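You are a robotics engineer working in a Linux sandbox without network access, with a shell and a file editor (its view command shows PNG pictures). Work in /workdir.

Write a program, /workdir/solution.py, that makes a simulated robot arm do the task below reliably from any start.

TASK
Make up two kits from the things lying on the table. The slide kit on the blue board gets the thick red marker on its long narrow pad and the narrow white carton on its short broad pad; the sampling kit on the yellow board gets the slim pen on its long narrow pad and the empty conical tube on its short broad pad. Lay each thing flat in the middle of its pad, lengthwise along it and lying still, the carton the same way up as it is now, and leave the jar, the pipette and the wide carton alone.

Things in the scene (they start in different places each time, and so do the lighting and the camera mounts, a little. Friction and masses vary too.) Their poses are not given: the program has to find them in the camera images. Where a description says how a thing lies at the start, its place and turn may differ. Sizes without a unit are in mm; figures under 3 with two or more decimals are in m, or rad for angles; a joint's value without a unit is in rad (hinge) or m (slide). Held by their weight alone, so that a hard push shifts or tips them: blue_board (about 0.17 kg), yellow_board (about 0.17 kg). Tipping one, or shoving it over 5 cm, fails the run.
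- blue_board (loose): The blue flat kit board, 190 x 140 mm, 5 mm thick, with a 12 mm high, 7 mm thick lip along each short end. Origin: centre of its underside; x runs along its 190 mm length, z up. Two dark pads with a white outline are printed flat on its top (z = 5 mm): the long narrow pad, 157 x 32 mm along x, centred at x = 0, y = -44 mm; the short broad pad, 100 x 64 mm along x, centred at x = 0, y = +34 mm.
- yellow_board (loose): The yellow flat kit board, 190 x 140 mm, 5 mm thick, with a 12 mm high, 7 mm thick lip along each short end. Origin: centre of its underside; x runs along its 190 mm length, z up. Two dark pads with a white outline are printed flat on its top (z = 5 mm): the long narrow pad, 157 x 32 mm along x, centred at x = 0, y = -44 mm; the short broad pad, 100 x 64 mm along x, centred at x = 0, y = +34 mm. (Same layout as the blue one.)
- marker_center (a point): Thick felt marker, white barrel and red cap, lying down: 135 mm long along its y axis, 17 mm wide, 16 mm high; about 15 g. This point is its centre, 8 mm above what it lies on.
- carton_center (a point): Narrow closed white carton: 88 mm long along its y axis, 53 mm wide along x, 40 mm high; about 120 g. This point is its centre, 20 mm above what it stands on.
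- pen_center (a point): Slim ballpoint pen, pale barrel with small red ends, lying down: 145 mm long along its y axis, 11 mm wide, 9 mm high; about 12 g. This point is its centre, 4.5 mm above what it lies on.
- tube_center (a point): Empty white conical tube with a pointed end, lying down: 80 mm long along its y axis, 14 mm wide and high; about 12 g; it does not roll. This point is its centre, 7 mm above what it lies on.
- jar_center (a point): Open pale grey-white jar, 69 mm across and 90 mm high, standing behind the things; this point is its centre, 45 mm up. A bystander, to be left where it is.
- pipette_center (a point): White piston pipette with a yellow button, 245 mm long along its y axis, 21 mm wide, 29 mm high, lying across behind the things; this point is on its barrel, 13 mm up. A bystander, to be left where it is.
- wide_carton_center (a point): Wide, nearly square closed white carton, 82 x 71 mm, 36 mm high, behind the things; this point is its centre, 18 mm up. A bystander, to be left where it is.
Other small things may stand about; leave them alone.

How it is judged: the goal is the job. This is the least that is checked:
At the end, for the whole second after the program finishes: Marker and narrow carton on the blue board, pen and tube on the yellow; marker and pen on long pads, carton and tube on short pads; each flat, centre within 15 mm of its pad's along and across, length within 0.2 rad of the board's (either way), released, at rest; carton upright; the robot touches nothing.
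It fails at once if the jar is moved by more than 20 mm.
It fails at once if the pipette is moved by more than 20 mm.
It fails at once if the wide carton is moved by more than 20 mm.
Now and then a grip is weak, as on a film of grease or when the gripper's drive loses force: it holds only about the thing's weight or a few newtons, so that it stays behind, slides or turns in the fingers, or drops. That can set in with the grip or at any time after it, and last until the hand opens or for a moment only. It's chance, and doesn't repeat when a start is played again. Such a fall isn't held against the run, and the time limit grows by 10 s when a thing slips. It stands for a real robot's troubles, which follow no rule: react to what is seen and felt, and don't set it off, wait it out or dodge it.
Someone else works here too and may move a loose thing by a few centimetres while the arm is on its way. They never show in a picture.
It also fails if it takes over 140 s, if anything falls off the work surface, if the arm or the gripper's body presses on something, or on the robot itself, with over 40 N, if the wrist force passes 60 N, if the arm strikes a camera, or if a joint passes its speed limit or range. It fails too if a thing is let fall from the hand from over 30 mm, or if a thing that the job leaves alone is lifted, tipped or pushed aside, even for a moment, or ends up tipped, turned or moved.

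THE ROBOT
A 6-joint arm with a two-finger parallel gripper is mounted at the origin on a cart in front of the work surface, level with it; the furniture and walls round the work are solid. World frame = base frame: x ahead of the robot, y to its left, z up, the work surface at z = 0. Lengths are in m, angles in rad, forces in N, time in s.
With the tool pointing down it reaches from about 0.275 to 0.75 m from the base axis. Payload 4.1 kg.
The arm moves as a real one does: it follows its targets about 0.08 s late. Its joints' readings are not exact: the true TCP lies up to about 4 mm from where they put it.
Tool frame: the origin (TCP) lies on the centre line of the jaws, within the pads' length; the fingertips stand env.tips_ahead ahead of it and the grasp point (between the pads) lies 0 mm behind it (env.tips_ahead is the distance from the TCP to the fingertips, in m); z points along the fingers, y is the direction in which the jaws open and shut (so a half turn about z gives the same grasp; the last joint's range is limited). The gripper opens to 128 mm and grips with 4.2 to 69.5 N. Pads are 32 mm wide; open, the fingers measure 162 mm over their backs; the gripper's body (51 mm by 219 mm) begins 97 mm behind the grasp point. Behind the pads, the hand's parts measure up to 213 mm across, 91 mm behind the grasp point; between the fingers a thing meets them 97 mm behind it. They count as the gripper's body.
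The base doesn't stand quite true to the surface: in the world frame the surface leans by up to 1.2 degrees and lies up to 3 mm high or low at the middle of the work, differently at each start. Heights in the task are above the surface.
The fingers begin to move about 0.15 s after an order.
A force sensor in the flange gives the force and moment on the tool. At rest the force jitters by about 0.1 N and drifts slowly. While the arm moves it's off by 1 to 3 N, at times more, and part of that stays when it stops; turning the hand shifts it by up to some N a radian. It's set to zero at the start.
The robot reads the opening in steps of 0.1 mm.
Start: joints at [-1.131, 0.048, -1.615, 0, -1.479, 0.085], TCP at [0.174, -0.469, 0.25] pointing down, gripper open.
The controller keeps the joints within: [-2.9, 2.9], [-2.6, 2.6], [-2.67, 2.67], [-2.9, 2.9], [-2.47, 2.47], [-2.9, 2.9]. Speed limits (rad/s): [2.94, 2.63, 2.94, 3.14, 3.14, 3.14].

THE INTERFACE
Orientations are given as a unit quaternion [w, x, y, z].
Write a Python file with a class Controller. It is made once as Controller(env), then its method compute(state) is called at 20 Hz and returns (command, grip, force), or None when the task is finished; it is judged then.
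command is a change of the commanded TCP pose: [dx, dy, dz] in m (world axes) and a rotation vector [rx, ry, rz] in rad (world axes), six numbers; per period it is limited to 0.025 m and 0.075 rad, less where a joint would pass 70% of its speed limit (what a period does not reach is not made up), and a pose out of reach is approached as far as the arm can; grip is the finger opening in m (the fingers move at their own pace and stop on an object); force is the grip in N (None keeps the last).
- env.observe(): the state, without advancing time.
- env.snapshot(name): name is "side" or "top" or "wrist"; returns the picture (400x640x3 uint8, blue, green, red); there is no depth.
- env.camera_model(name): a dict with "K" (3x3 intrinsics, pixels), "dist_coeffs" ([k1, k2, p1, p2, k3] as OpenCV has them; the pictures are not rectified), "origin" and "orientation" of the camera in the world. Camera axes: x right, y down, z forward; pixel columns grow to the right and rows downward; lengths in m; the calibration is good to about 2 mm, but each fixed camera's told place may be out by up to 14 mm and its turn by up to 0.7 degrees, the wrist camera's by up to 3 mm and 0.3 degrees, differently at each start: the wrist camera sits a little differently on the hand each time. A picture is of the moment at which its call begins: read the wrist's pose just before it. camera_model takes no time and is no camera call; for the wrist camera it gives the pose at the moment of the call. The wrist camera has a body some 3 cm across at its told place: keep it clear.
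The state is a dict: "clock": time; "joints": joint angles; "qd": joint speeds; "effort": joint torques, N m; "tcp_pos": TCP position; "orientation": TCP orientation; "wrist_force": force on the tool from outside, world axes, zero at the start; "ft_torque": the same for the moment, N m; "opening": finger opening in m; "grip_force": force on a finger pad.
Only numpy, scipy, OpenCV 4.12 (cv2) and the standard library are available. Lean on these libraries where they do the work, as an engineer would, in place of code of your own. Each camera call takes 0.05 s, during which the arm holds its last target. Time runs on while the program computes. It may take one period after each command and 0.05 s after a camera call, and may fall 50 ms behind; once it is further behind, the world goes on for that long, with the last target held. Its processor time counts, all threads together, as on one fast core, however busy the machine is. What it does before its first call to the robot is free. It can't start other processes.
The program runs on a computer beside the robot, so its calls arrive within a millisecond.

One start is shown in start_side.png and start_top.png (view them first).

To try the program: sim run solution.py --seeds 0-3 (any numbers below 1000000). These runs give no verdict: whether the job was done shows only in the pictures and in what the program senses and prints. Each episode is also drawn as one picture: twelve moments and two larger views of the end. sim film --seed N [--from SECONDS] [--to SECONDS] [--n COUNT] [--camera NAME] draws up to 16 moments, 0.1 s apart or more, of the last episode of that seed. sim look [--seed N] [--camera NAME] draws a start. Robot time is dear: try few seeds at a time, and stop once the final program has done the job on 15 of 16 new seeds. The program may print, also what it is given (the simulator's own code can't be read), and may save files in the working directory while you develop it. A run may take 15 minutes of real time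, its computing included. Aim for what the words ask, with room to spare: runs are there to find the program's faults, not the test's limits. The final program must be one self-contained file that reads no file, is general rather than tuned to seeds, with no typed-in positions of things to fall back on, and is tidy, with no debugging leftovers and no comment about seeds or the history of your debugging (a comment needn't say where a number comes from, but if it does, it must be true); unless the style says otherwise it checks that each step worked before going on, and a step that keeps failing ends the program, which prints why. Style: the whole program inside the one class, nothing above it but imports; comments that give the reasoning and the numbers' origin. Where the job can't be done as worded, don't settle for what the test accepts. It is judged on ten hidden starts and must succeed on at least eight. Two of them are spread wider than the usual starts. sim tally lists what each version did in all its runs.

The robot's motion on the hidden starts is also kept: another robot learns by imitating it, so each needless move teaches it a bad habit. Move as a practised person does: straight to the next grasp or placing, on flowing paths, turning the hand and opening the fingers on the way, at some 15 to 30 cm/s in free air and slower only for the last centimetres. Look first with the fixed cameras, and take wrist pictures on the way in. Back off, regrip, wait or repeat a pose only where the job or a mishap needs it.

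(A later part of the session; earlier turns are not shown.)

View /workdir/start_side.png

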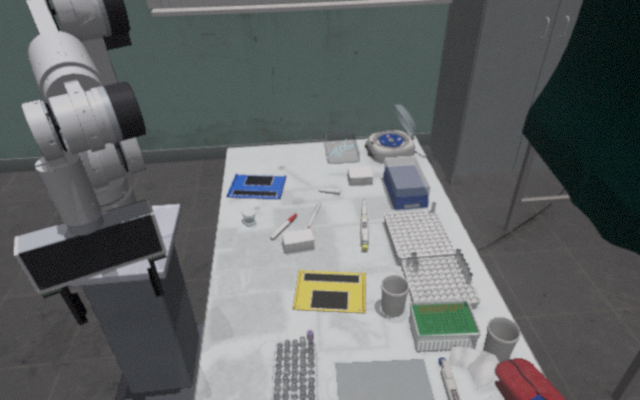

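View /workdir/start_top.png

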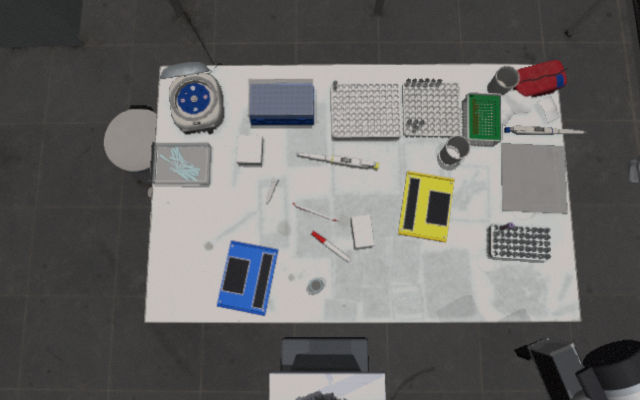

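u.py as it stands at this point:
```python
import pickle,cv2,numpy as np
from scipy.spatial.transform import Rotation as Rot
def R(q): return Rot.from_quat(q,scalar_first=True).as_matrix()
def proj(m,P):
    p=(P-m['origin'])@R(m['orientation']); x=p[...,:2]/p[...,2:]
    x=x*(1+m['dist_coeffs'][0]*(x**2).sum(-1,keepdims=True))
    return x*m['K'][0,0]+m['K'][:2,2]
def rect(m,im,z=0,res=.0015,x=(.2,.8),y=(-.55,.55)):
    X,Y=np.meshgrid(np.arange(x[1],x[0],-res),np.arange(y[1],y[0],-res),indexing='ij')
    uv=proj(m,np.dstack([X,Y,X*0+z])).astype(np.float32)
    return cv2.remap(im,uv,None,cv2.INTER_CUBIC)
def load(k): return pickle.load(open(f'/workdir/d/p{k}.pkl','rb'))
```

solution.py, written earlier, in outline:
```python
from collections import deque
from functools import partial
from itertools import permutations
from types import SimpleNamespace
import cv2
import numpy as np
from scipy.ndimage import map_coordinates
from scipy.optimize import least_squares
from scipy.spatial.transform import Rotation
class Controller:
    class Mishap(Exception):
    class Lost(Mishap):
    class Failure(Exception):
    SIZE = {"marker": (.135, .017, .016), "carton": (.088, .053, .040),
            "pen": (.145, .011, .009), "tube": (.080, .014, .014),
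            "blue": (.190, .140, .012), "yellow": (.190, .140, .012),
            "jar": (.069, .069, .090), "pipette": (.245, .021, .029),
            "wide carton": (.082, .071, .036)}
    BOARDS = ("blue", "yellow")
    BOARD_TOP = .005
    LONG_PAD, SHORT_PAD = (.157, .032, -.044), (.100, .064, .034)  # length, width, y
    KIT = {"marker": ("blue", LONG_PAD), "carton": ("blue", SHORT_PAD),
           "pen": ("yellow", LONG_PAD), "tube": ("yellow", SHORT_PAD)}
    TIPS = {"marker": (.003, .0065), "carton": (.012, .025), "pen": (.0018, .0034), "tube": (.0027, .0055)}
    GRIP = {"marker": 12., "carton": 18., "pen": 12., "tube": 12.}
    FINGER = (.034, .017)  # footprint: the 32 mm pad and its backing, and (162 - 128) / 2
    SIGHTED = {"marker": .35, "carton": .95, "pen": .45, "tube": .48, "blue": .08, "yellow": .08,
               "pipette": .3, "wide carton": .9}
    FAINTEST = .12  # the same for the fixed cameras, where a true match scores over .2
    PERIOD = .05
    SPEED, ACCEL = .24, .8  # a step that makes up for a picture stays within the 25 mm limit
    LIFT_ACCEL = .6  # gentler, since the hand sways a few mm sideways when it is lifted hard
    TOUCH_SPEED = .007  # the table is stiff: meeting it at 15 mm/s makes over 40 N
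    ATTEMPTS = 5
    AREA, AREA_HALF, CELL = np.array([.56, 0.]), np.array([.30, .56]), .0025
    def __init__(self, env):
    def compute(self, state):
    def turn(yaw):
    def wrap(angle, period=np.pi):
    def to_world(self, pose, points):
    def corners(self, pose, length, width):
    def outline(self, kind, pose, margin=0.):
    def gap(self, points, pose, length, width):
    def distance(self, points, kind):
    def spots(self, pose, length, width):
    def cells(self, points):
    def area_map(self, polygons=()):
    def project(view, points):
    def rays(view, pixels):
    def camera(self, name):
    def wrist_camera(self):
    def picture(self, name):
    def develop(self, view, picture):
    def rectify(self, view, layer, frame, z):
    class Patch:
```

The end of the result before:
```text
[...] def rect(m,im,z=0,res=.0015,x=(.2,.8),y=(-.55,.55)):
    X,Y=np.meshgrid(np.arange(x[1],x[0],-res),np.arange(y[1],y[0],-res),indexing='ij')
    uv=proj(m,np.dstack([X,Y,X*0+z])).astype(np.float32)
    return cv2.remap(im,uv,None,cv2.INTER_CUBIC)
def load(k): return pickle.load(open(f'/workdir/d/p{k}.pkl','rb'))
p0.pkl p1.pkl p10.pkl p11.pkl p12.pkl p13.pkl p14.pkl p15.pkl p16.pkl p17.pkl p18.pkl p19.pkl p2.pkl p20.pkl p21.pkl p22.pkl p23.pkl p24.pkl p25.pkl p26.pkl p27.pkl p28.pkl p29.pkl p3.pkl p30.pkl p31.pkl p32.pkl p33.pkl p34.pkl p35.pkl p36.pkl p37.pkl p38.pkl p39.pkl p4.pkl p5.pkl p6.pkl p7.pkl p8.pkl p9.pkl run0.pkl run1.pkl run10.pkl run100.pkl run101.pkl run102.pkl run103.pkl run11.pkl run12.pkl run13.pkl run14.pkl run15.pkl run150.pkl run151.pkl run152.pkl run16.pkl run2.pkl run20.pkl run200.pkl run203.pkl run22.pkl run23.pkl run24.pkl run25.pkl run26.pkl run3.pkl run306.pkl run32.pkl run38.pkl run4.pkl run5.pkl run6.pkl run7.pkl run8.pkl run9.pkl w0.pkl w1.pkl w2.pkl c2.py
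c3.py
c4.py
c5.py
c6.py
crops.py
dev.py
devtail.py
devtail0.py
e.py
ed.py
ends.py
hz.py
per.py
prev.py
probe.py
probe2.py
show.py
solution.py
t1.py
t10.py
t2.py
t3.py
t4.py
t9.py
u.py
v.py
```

```bash
cd /workdir && cat probe.py; sim tally | tail -40
```

```text
import numpy as np, pickle
class Controller:
    def __init__(s, env):
        d={'st':env.observe()}
        for n in ('top','side','wrist'):
            m=env.camera_model(n); d[n]=(m,[env.snapshot(n) for i in range(2 if n!='wrist' else 1)])
        k='%05d'%(d['top'][0]['origin'][0]*1e7%1e5); print(k)
        pickle.dump(d,open(f'/workdir/d/q{k}.pkl','wb'))
    def compute(s,state): return None
versions 1-11: 68 runs
version 12, dev.py: 4 runs, on seeds 22,25,32,38; peak wrist force 25 N, highest fall 1 mm, largest shift of a thing to be left alone 0 mm
version 13, dev.py: 6 runs, on seeds 1,22,100-103; peak wrist force 26 N, highest fall 10 mm, largest shift of a thing to be left alone 50 mm
version 14, dev.py: 1 runs, on seeds 1; peak wrist force 18 N, highest fall 0 mm, largest shift of a thing to be left alone 1 mm
version 15, dev.py: 2 runs, on seeds 150-151; peak wrist force 24 N, highest fall 52 mm, largest shift of a thing to be left alone 0 mm
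version 16, dev.py: 2 runs, on seeds 150-151; peak wrist force 24 N, highest fall 59 mm, largest shift of a thing to be left alone 0 mm
version 17, dev.py: 2 runs, on seeds 150-151; peak wrist force 23 N, highest fall 54 mm, largest shift of a thing to be left alone 0 mm
version 18, dev.py: 1 runs, on seeds 152; peak wrist force 26 N, highest fall 1 mm, largest shift of a thing to be left alone 0 mm
version 19, dev.py: 1 runs, on seeds 150; peak wrist force 18 N, highest fall 1 mm, largest shift of a thing to be left alone 0 mm
version 20, solution.py: 4 runs, on seeds 200-203; peak wrist force 26 N, highest fall 1 mm, largest shift of a thing to be left alone 0 mm
version 21, dev.py: 2 runs, on seeds 200,203; peak wrist force 15 N, highest fall 0 mm, largest shift of a thing to be left alone 0 mm
version 22, dev.py: 2 runs, on seeds 203,306; peak wrist force 20 N, highest fall 0 mm, largest shift of a thing to be left alone 0 mm
version 23, solution.py as it stands: 10 runs, on seeds 300-309; peak wrist force 22 N, highest fall 0 mm, largest shift of a thing to be left alone 0 mm
```

```bash
cd /workdir && sim run probe.py --seeds 306,400-459 > p.txt; python3 - <<'E'
import re,os
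t=open('/workdir/p.txt').read()
n=0
for s,k in re.findall(r'seed (\d+): .*?printed:\s+(\d{5})',t,re.S):
    os.rename(f'/workdir/d/q{k}.pkl',f'/workdir/d/p{s}.pkl'); n+=1
print(n)
E
cat > t11.py <<'E'
import sys,time,glob,re
from u import *
from solution import Controller
from multiprocessing import Pool
class Env:
    def __init__(s,d): s.d=d; s.tips_ahead=.011
    def observe(s): return s.d['st']
    def camera_model(s,n): return s.d[n][0]
    def snapshot(s,n): return s.d[n][1][0]
class C(Controller):
    def locate(s,kind,views,*a,**k):
        r=super().locate(kind,views,*a,**k); s.log.append((kind,len(views),r)); return r
def one(k):
    c=C(Env(load(k))); c.log=[]; c.calibrate_mount(); t=time.process_time(); c.survey(); t=time.process_time()-t
    d=load(k); im=rect(d['top'][0],d['top'][1][0],res=.0018,x=(.33,.87),y=(-.43,.43))
    col=dict(pen=(0,0,255),tube=(0,170,0),marker=(255,0,255),carton=(255,120,0),jar=(0,0,0),pipette=(0,200,255))
    for n,p in c.pose.items():
        if n in c.BOARDS: continue
        P=c.outline(n,p,.009); P=np.c_[(.43-P[:,1])/.0018,(.87-P[:,0])/.0018]
        cv2.polylines(im,[P.astype(np.int32)],True,col.get(n,(0,0,0)),1)
    sc={n:[round(r[0],2) for kk,_,r in c.log if kk==n and np.allclose(r[1],c.rough[n])] for n in('pen','tube')}
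    cv2.putText(im,f'{k} {sc["pen"]} {sc["tube"]}',(5,290),0,.6,(0,0,255),2)
    return im,(k,sc,round(t,2)),c.pose
if __name__=='__main__':
  ks=sorted(int(re.search(r'p(\d+)',f).group(1)) for f in glob.glob('d/p*.pkl'))
  r=Pool(4).map(one,ks); pickle.dump({x[1][0]:x[2] for x in r},open(sys.argv[1],'wb'))
  print([(x[1][0],x[1][1]['pen'][:1]) for x in sorted(r,key=lambda x:x[1][1]['pen'])[:12]],np.mean([x[1][2] for x in r]))
  ims=[x[0] for x in r[40:]]; ims+=[ims[0]*0]*(-len(ims)%24)
  for j in range(len(ims)//24): cv2.imwrite(f's{j}.png',np.vstack([np.hstack(ims[24*j+i*4:24*j+i*4+4]) for i in range(6)]))
E
OMP_NUM_THREADS=1 python3 t11.py s_old.pkl
```

View /workdir/s0.png

View /workdir/s1.png

View /workdir/s2.png

```text
61
[(306, [0.13]), (429, [0.25]), (409, [0.26]), (34, [0.27]), (438, [0.27]), (402, [0.3]), (432, [0.31]), (13, [0.32]), (36, [0.32]), (35, [0.33]), (401, [0.34]), (8, [0.35])] 1.7800000000000002
```

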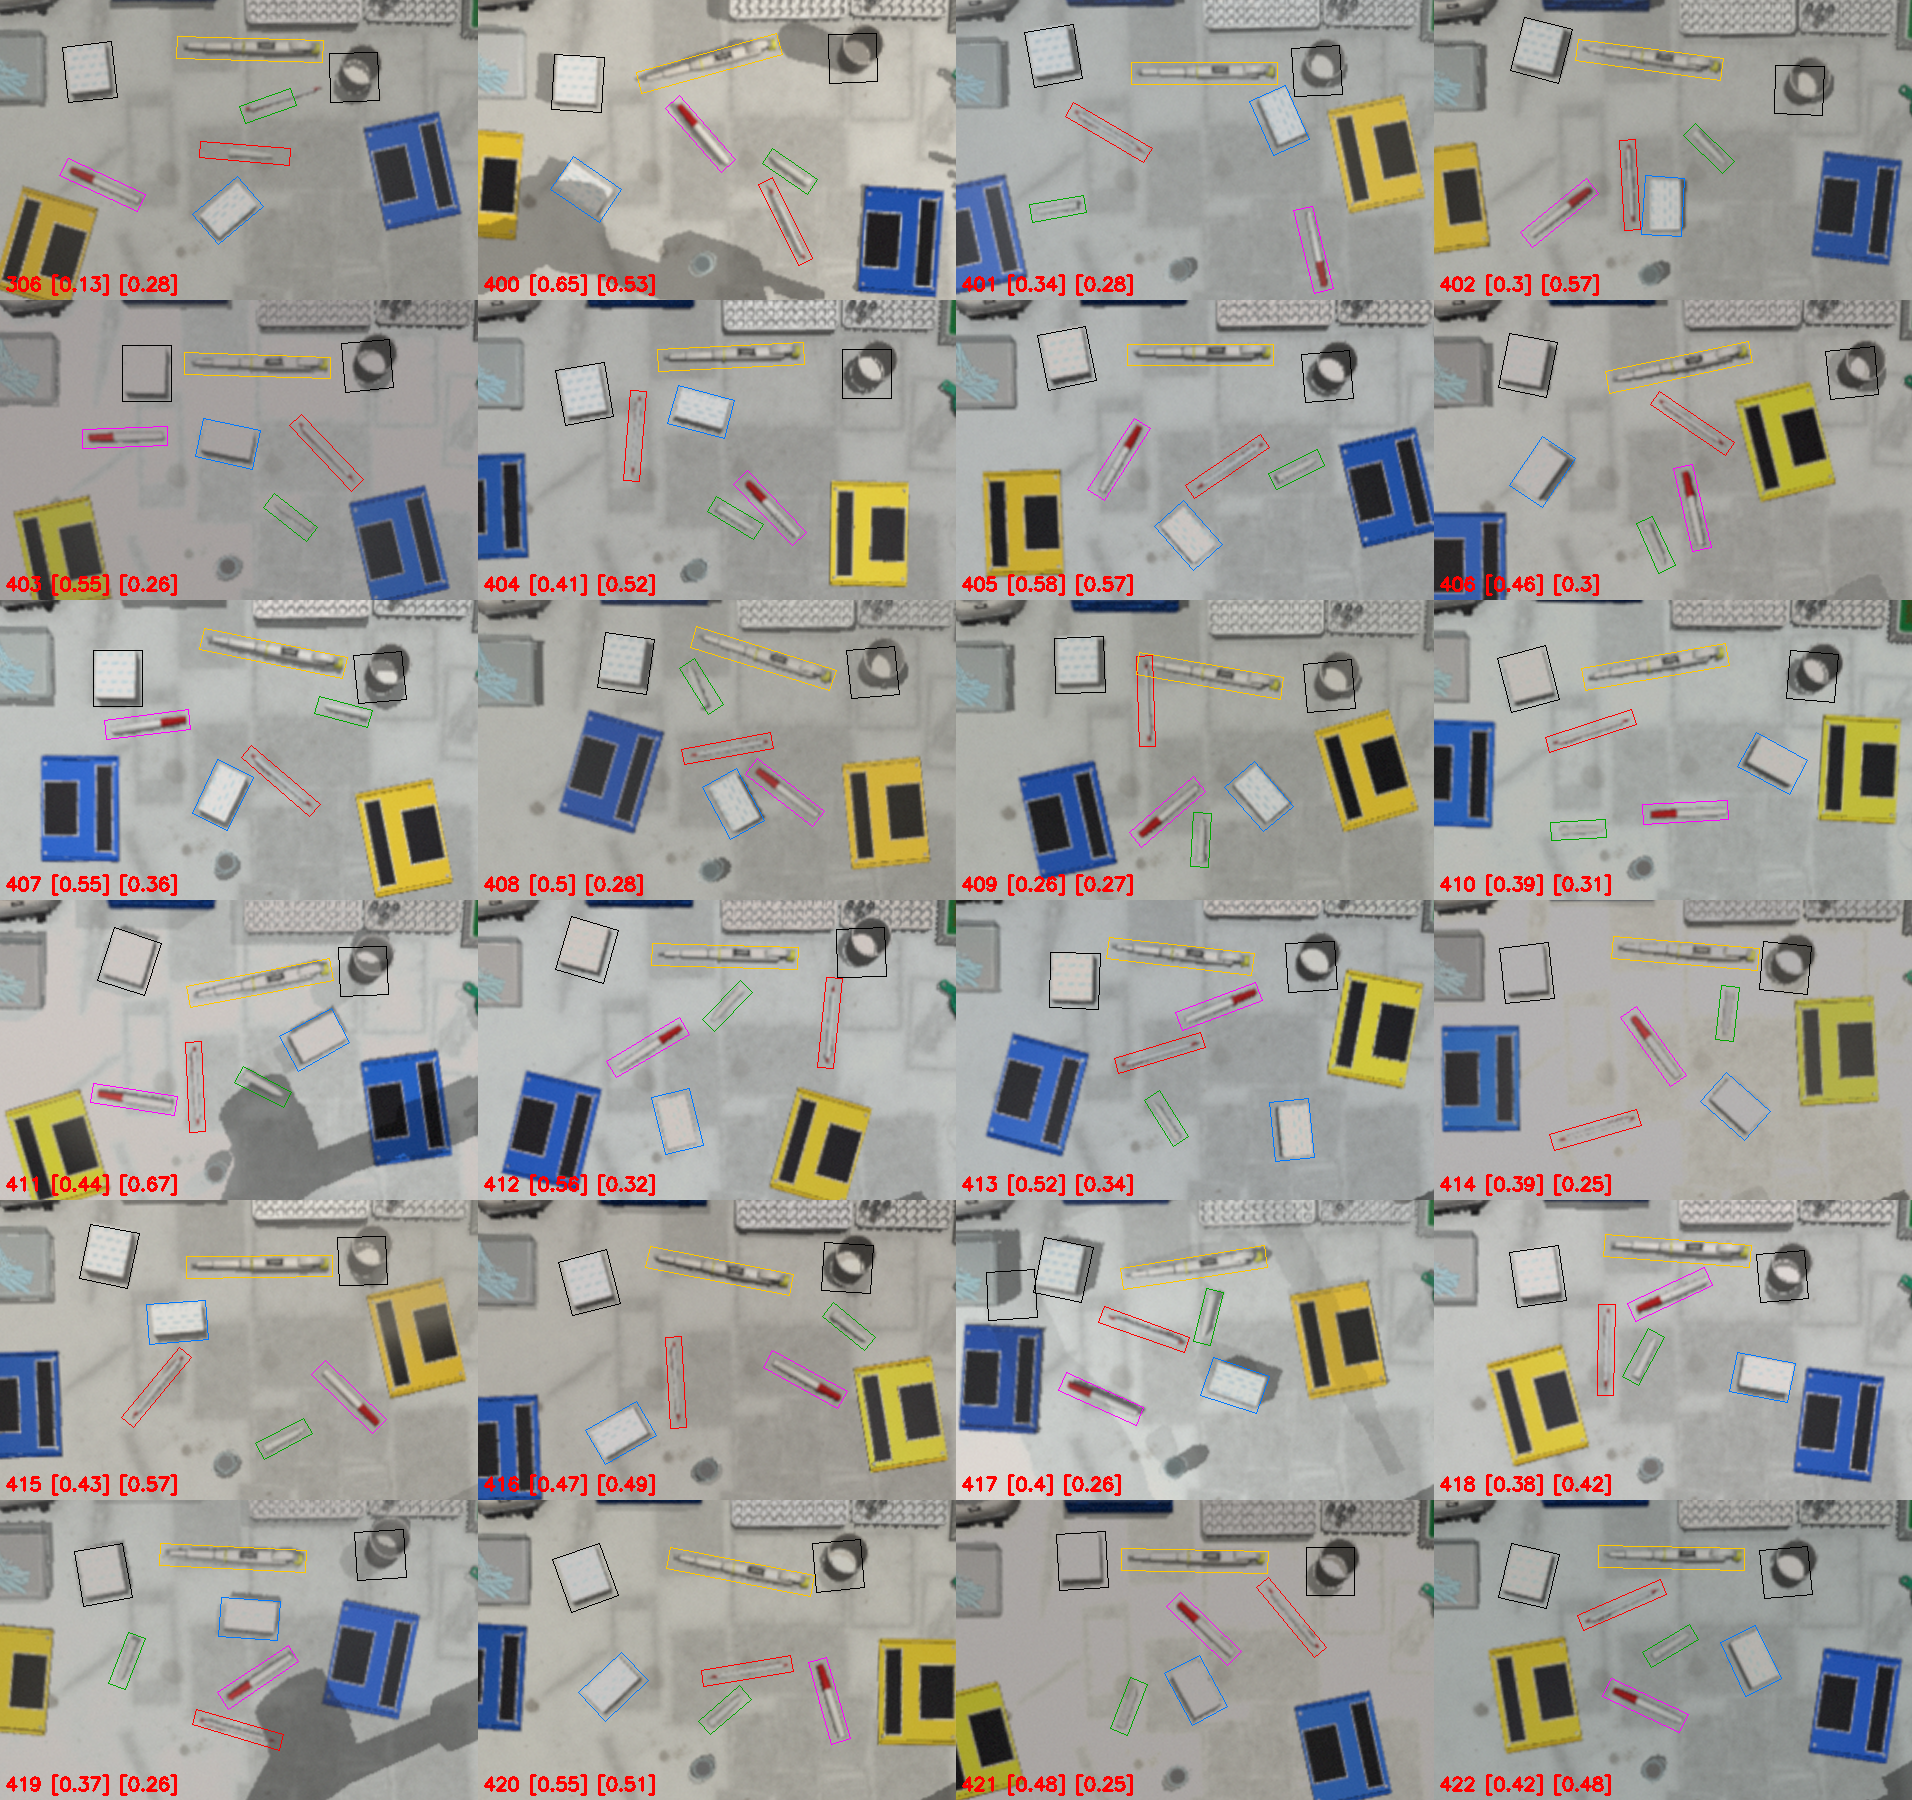

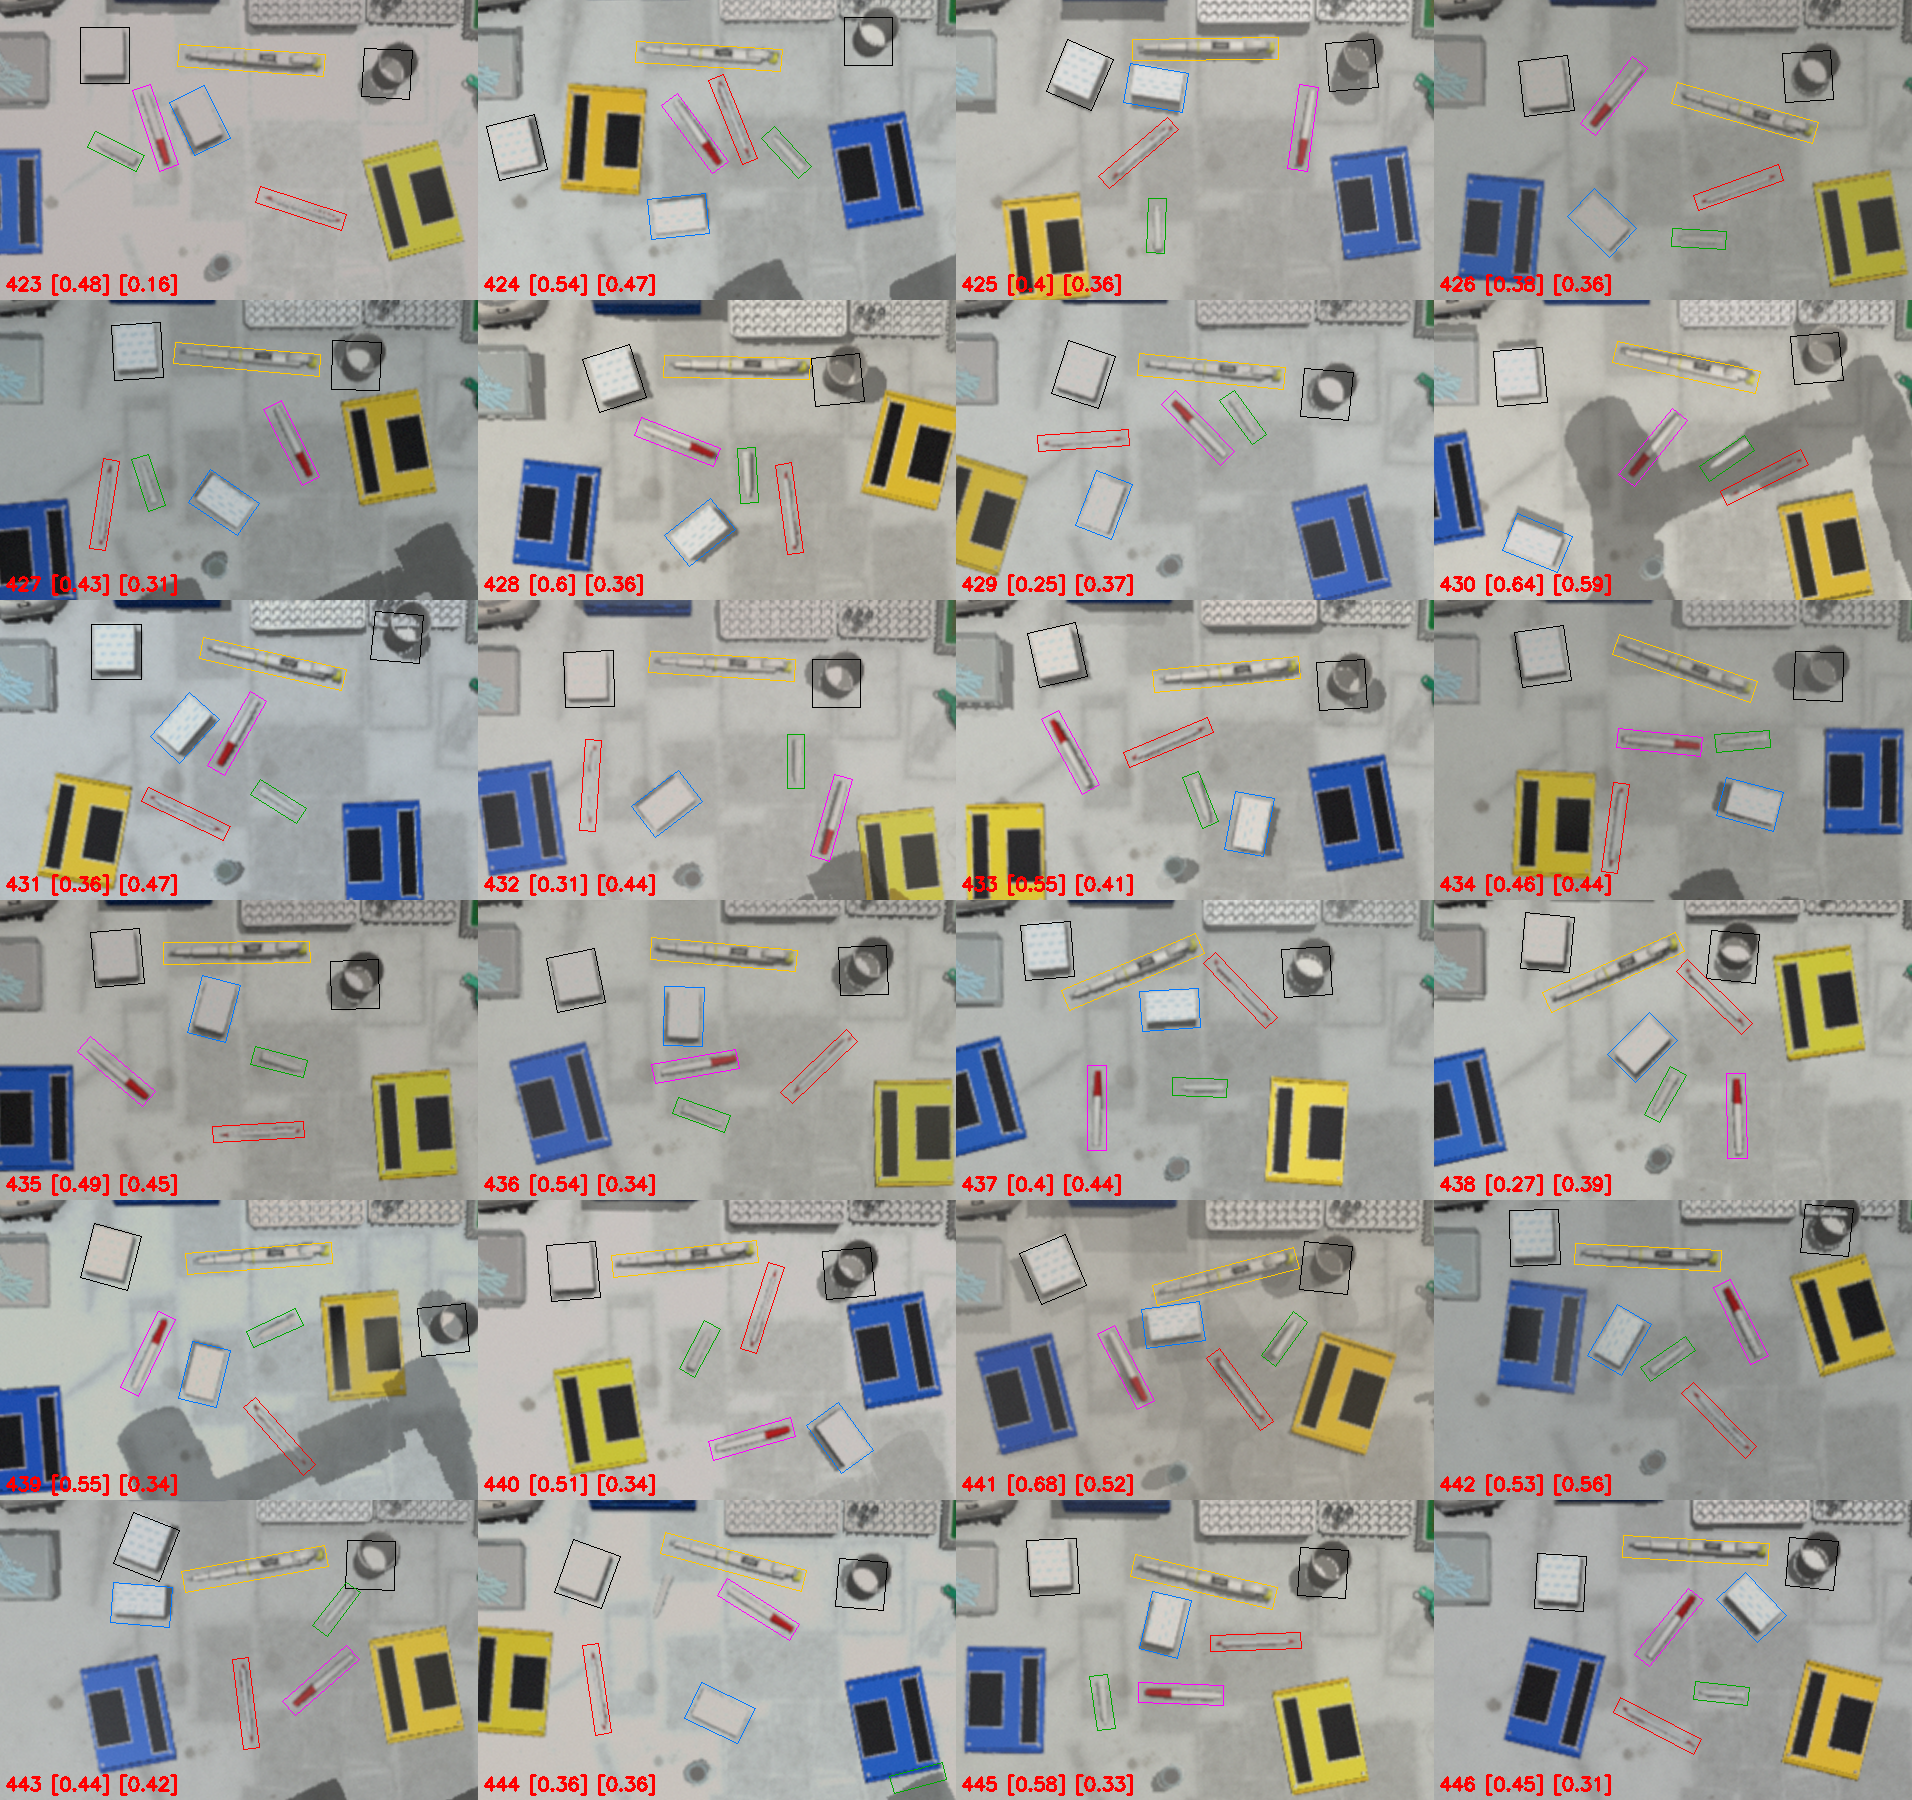

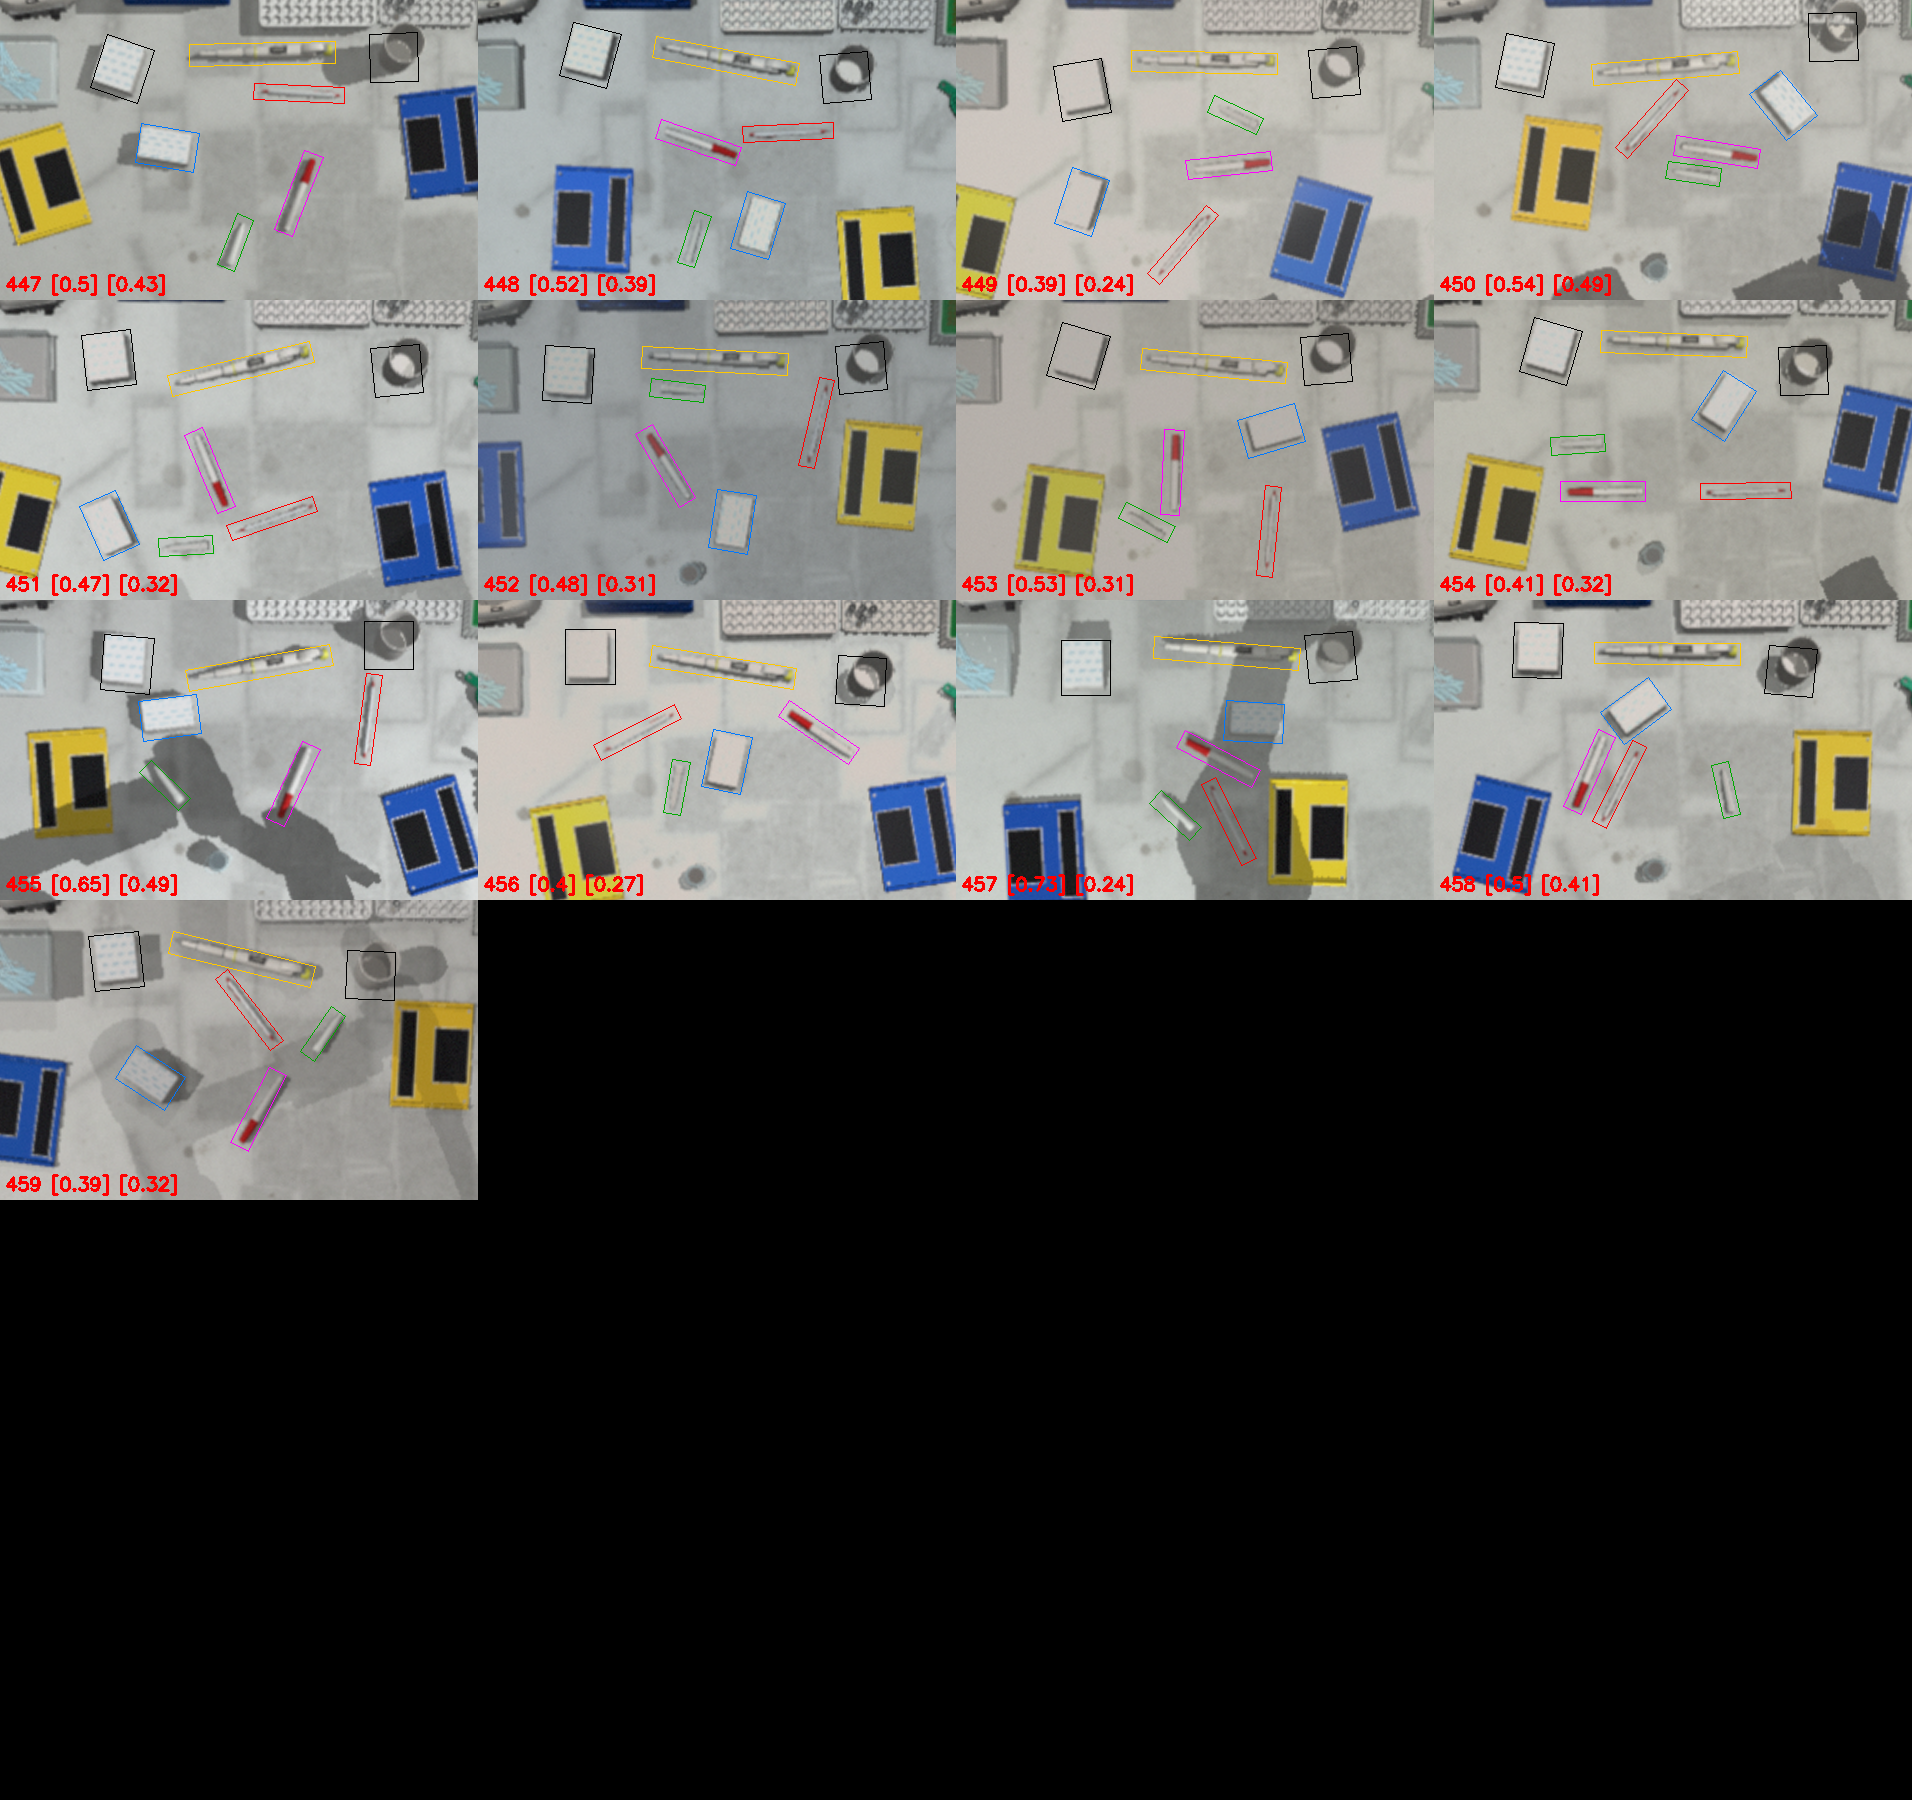

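```bash
cd /workdir && cat > t12.py <<'E'
from t11 import *
P=pickle.load(open('s_old.pkl','rb')); P[306]['pen']=np.array([.69,-.07,-1.25]); 
def one(k):
    c=Controller(Env(load(k))); top,side,b=c.fixed_views(); found={n:P[k][n] for n in('blue','yellow','marker','jar')}
    for n,p in found.items():
        for v in(top,side): c.hide(v,c.outline(n,p,.004),0,c.SIZE[n][2])
    out=[k]; t=P[k]['pen']
    for views in([top,side],[top],[side]):
        tr=c.locate('pen',views,t[:2],.015,t[2],.15)[0]
        ce,h,al=c.zone(.34,.78,.36,dict(found,pen=t)); al&=~c.area_map([c.corners(t,.2,.05)])
        out+=[tr,c.locate('pen',views,ce,h,allowed=al)[0]]
    return out
R=np.array(Pool(4).map(one,list(P))); np.set_printoptions(suppress=True)
for i,n in enumerate(('both','top','side')):
    m=R[:,1+2*i]-R[:,2+2*i]; print(n,np.percentile(m,[0,2,5,20,50]).round(2),'false max',R[:,2+2*i].max().round(2)); print(R[np.argsort(m)[:5]].round(2))
print({n:np.percentile([p[n][:2] for p in P.values()],[0,2,98,100],axis=0).T.round(2).tolist() for n in('tube','pen','carton','marker','jar','wide carton')})
cv2.imwrite('a.png',cv2.resize(np.hstack([load(417)['top'][1][0],load(417)['side'][1][0]]),None,fx=1.5,fy=1.5))
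E
OMP_NUM_THREADS=1 python3 t12.py
```

View /workdir/a.png

```text
both [0.06 0.12 0.17 0.25 0.32] false max 0.22
[[306.     0.19   0.13   0.58   0.17   0.04   0.13]
 [429.     0.25   0.14   0.58   0.19   0.11   0.12]
 [409.     0.26   0.14   0.64   0.27   0.12   0.13]
 [ 34.     0.27   0.13   0.6    0.21   0.14   0.12]
 [438.     0.27   0.12   0.64   0.21   0.15   0.11]]
top [0.35 0.37 0.39 0.44 0.5 ] false max 0.27
[[ 13.     0.33   0.14   0.6    0.25   0.26   0.1 ]
 [432.     0.31   0.13   0.56   0.2    0.32   0.11]
 [409.     0.26   0.14   0.64   0.27   0.12   0.13]
 [ 35.     0.33   0.11   0.57   0.2    0.27   0.13]
 [ 15.     0.39   0.12   0.53   0.15   0.37   0.14]]
side [-0.09 -0.01  0.04  0.18  0.27] false max 0.31
[[306.     0.19   0.13   0.58   0.17   0.04   0.13]
 [402.     0.3    0.13   0.77   0.21   0.11   0.14]
 [429.     0.25   0.14   0.58   0.19   0.11   0.12]
 [409.     0.26   0.14   0.64   0.27   0.12   0.13]
 [ 34.     0.27   0.13   0.6    0.21   0.14   0.12]]
{'tube': [[0.37, 0.43, 0.71, 0.71], [-0.36, -0.24, 0.22, 0.25]], 'pen': [[0.42, 0.43, 0.7, 0.71], [-0.23, -0.2, 0.22, 0.24]], 'carton': [[0.39, 0.42, 0.69, 0.71], [-0.23, -0.2, 0.23, 0.26]], 'marker': [[0.42, 0.44, 0.7, 0.71], [-0.25, -0.21, 0.23, 0.26]], 'jar': [[0.64, 0.68, 0.8, 0.82], [-0.37, -0.36, -0.15, 0.33]], 'wide carton': [[0.6, 0.7, 0.79, 0.8], [0.16, 0.17, 0.28, 0.36]]}
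```

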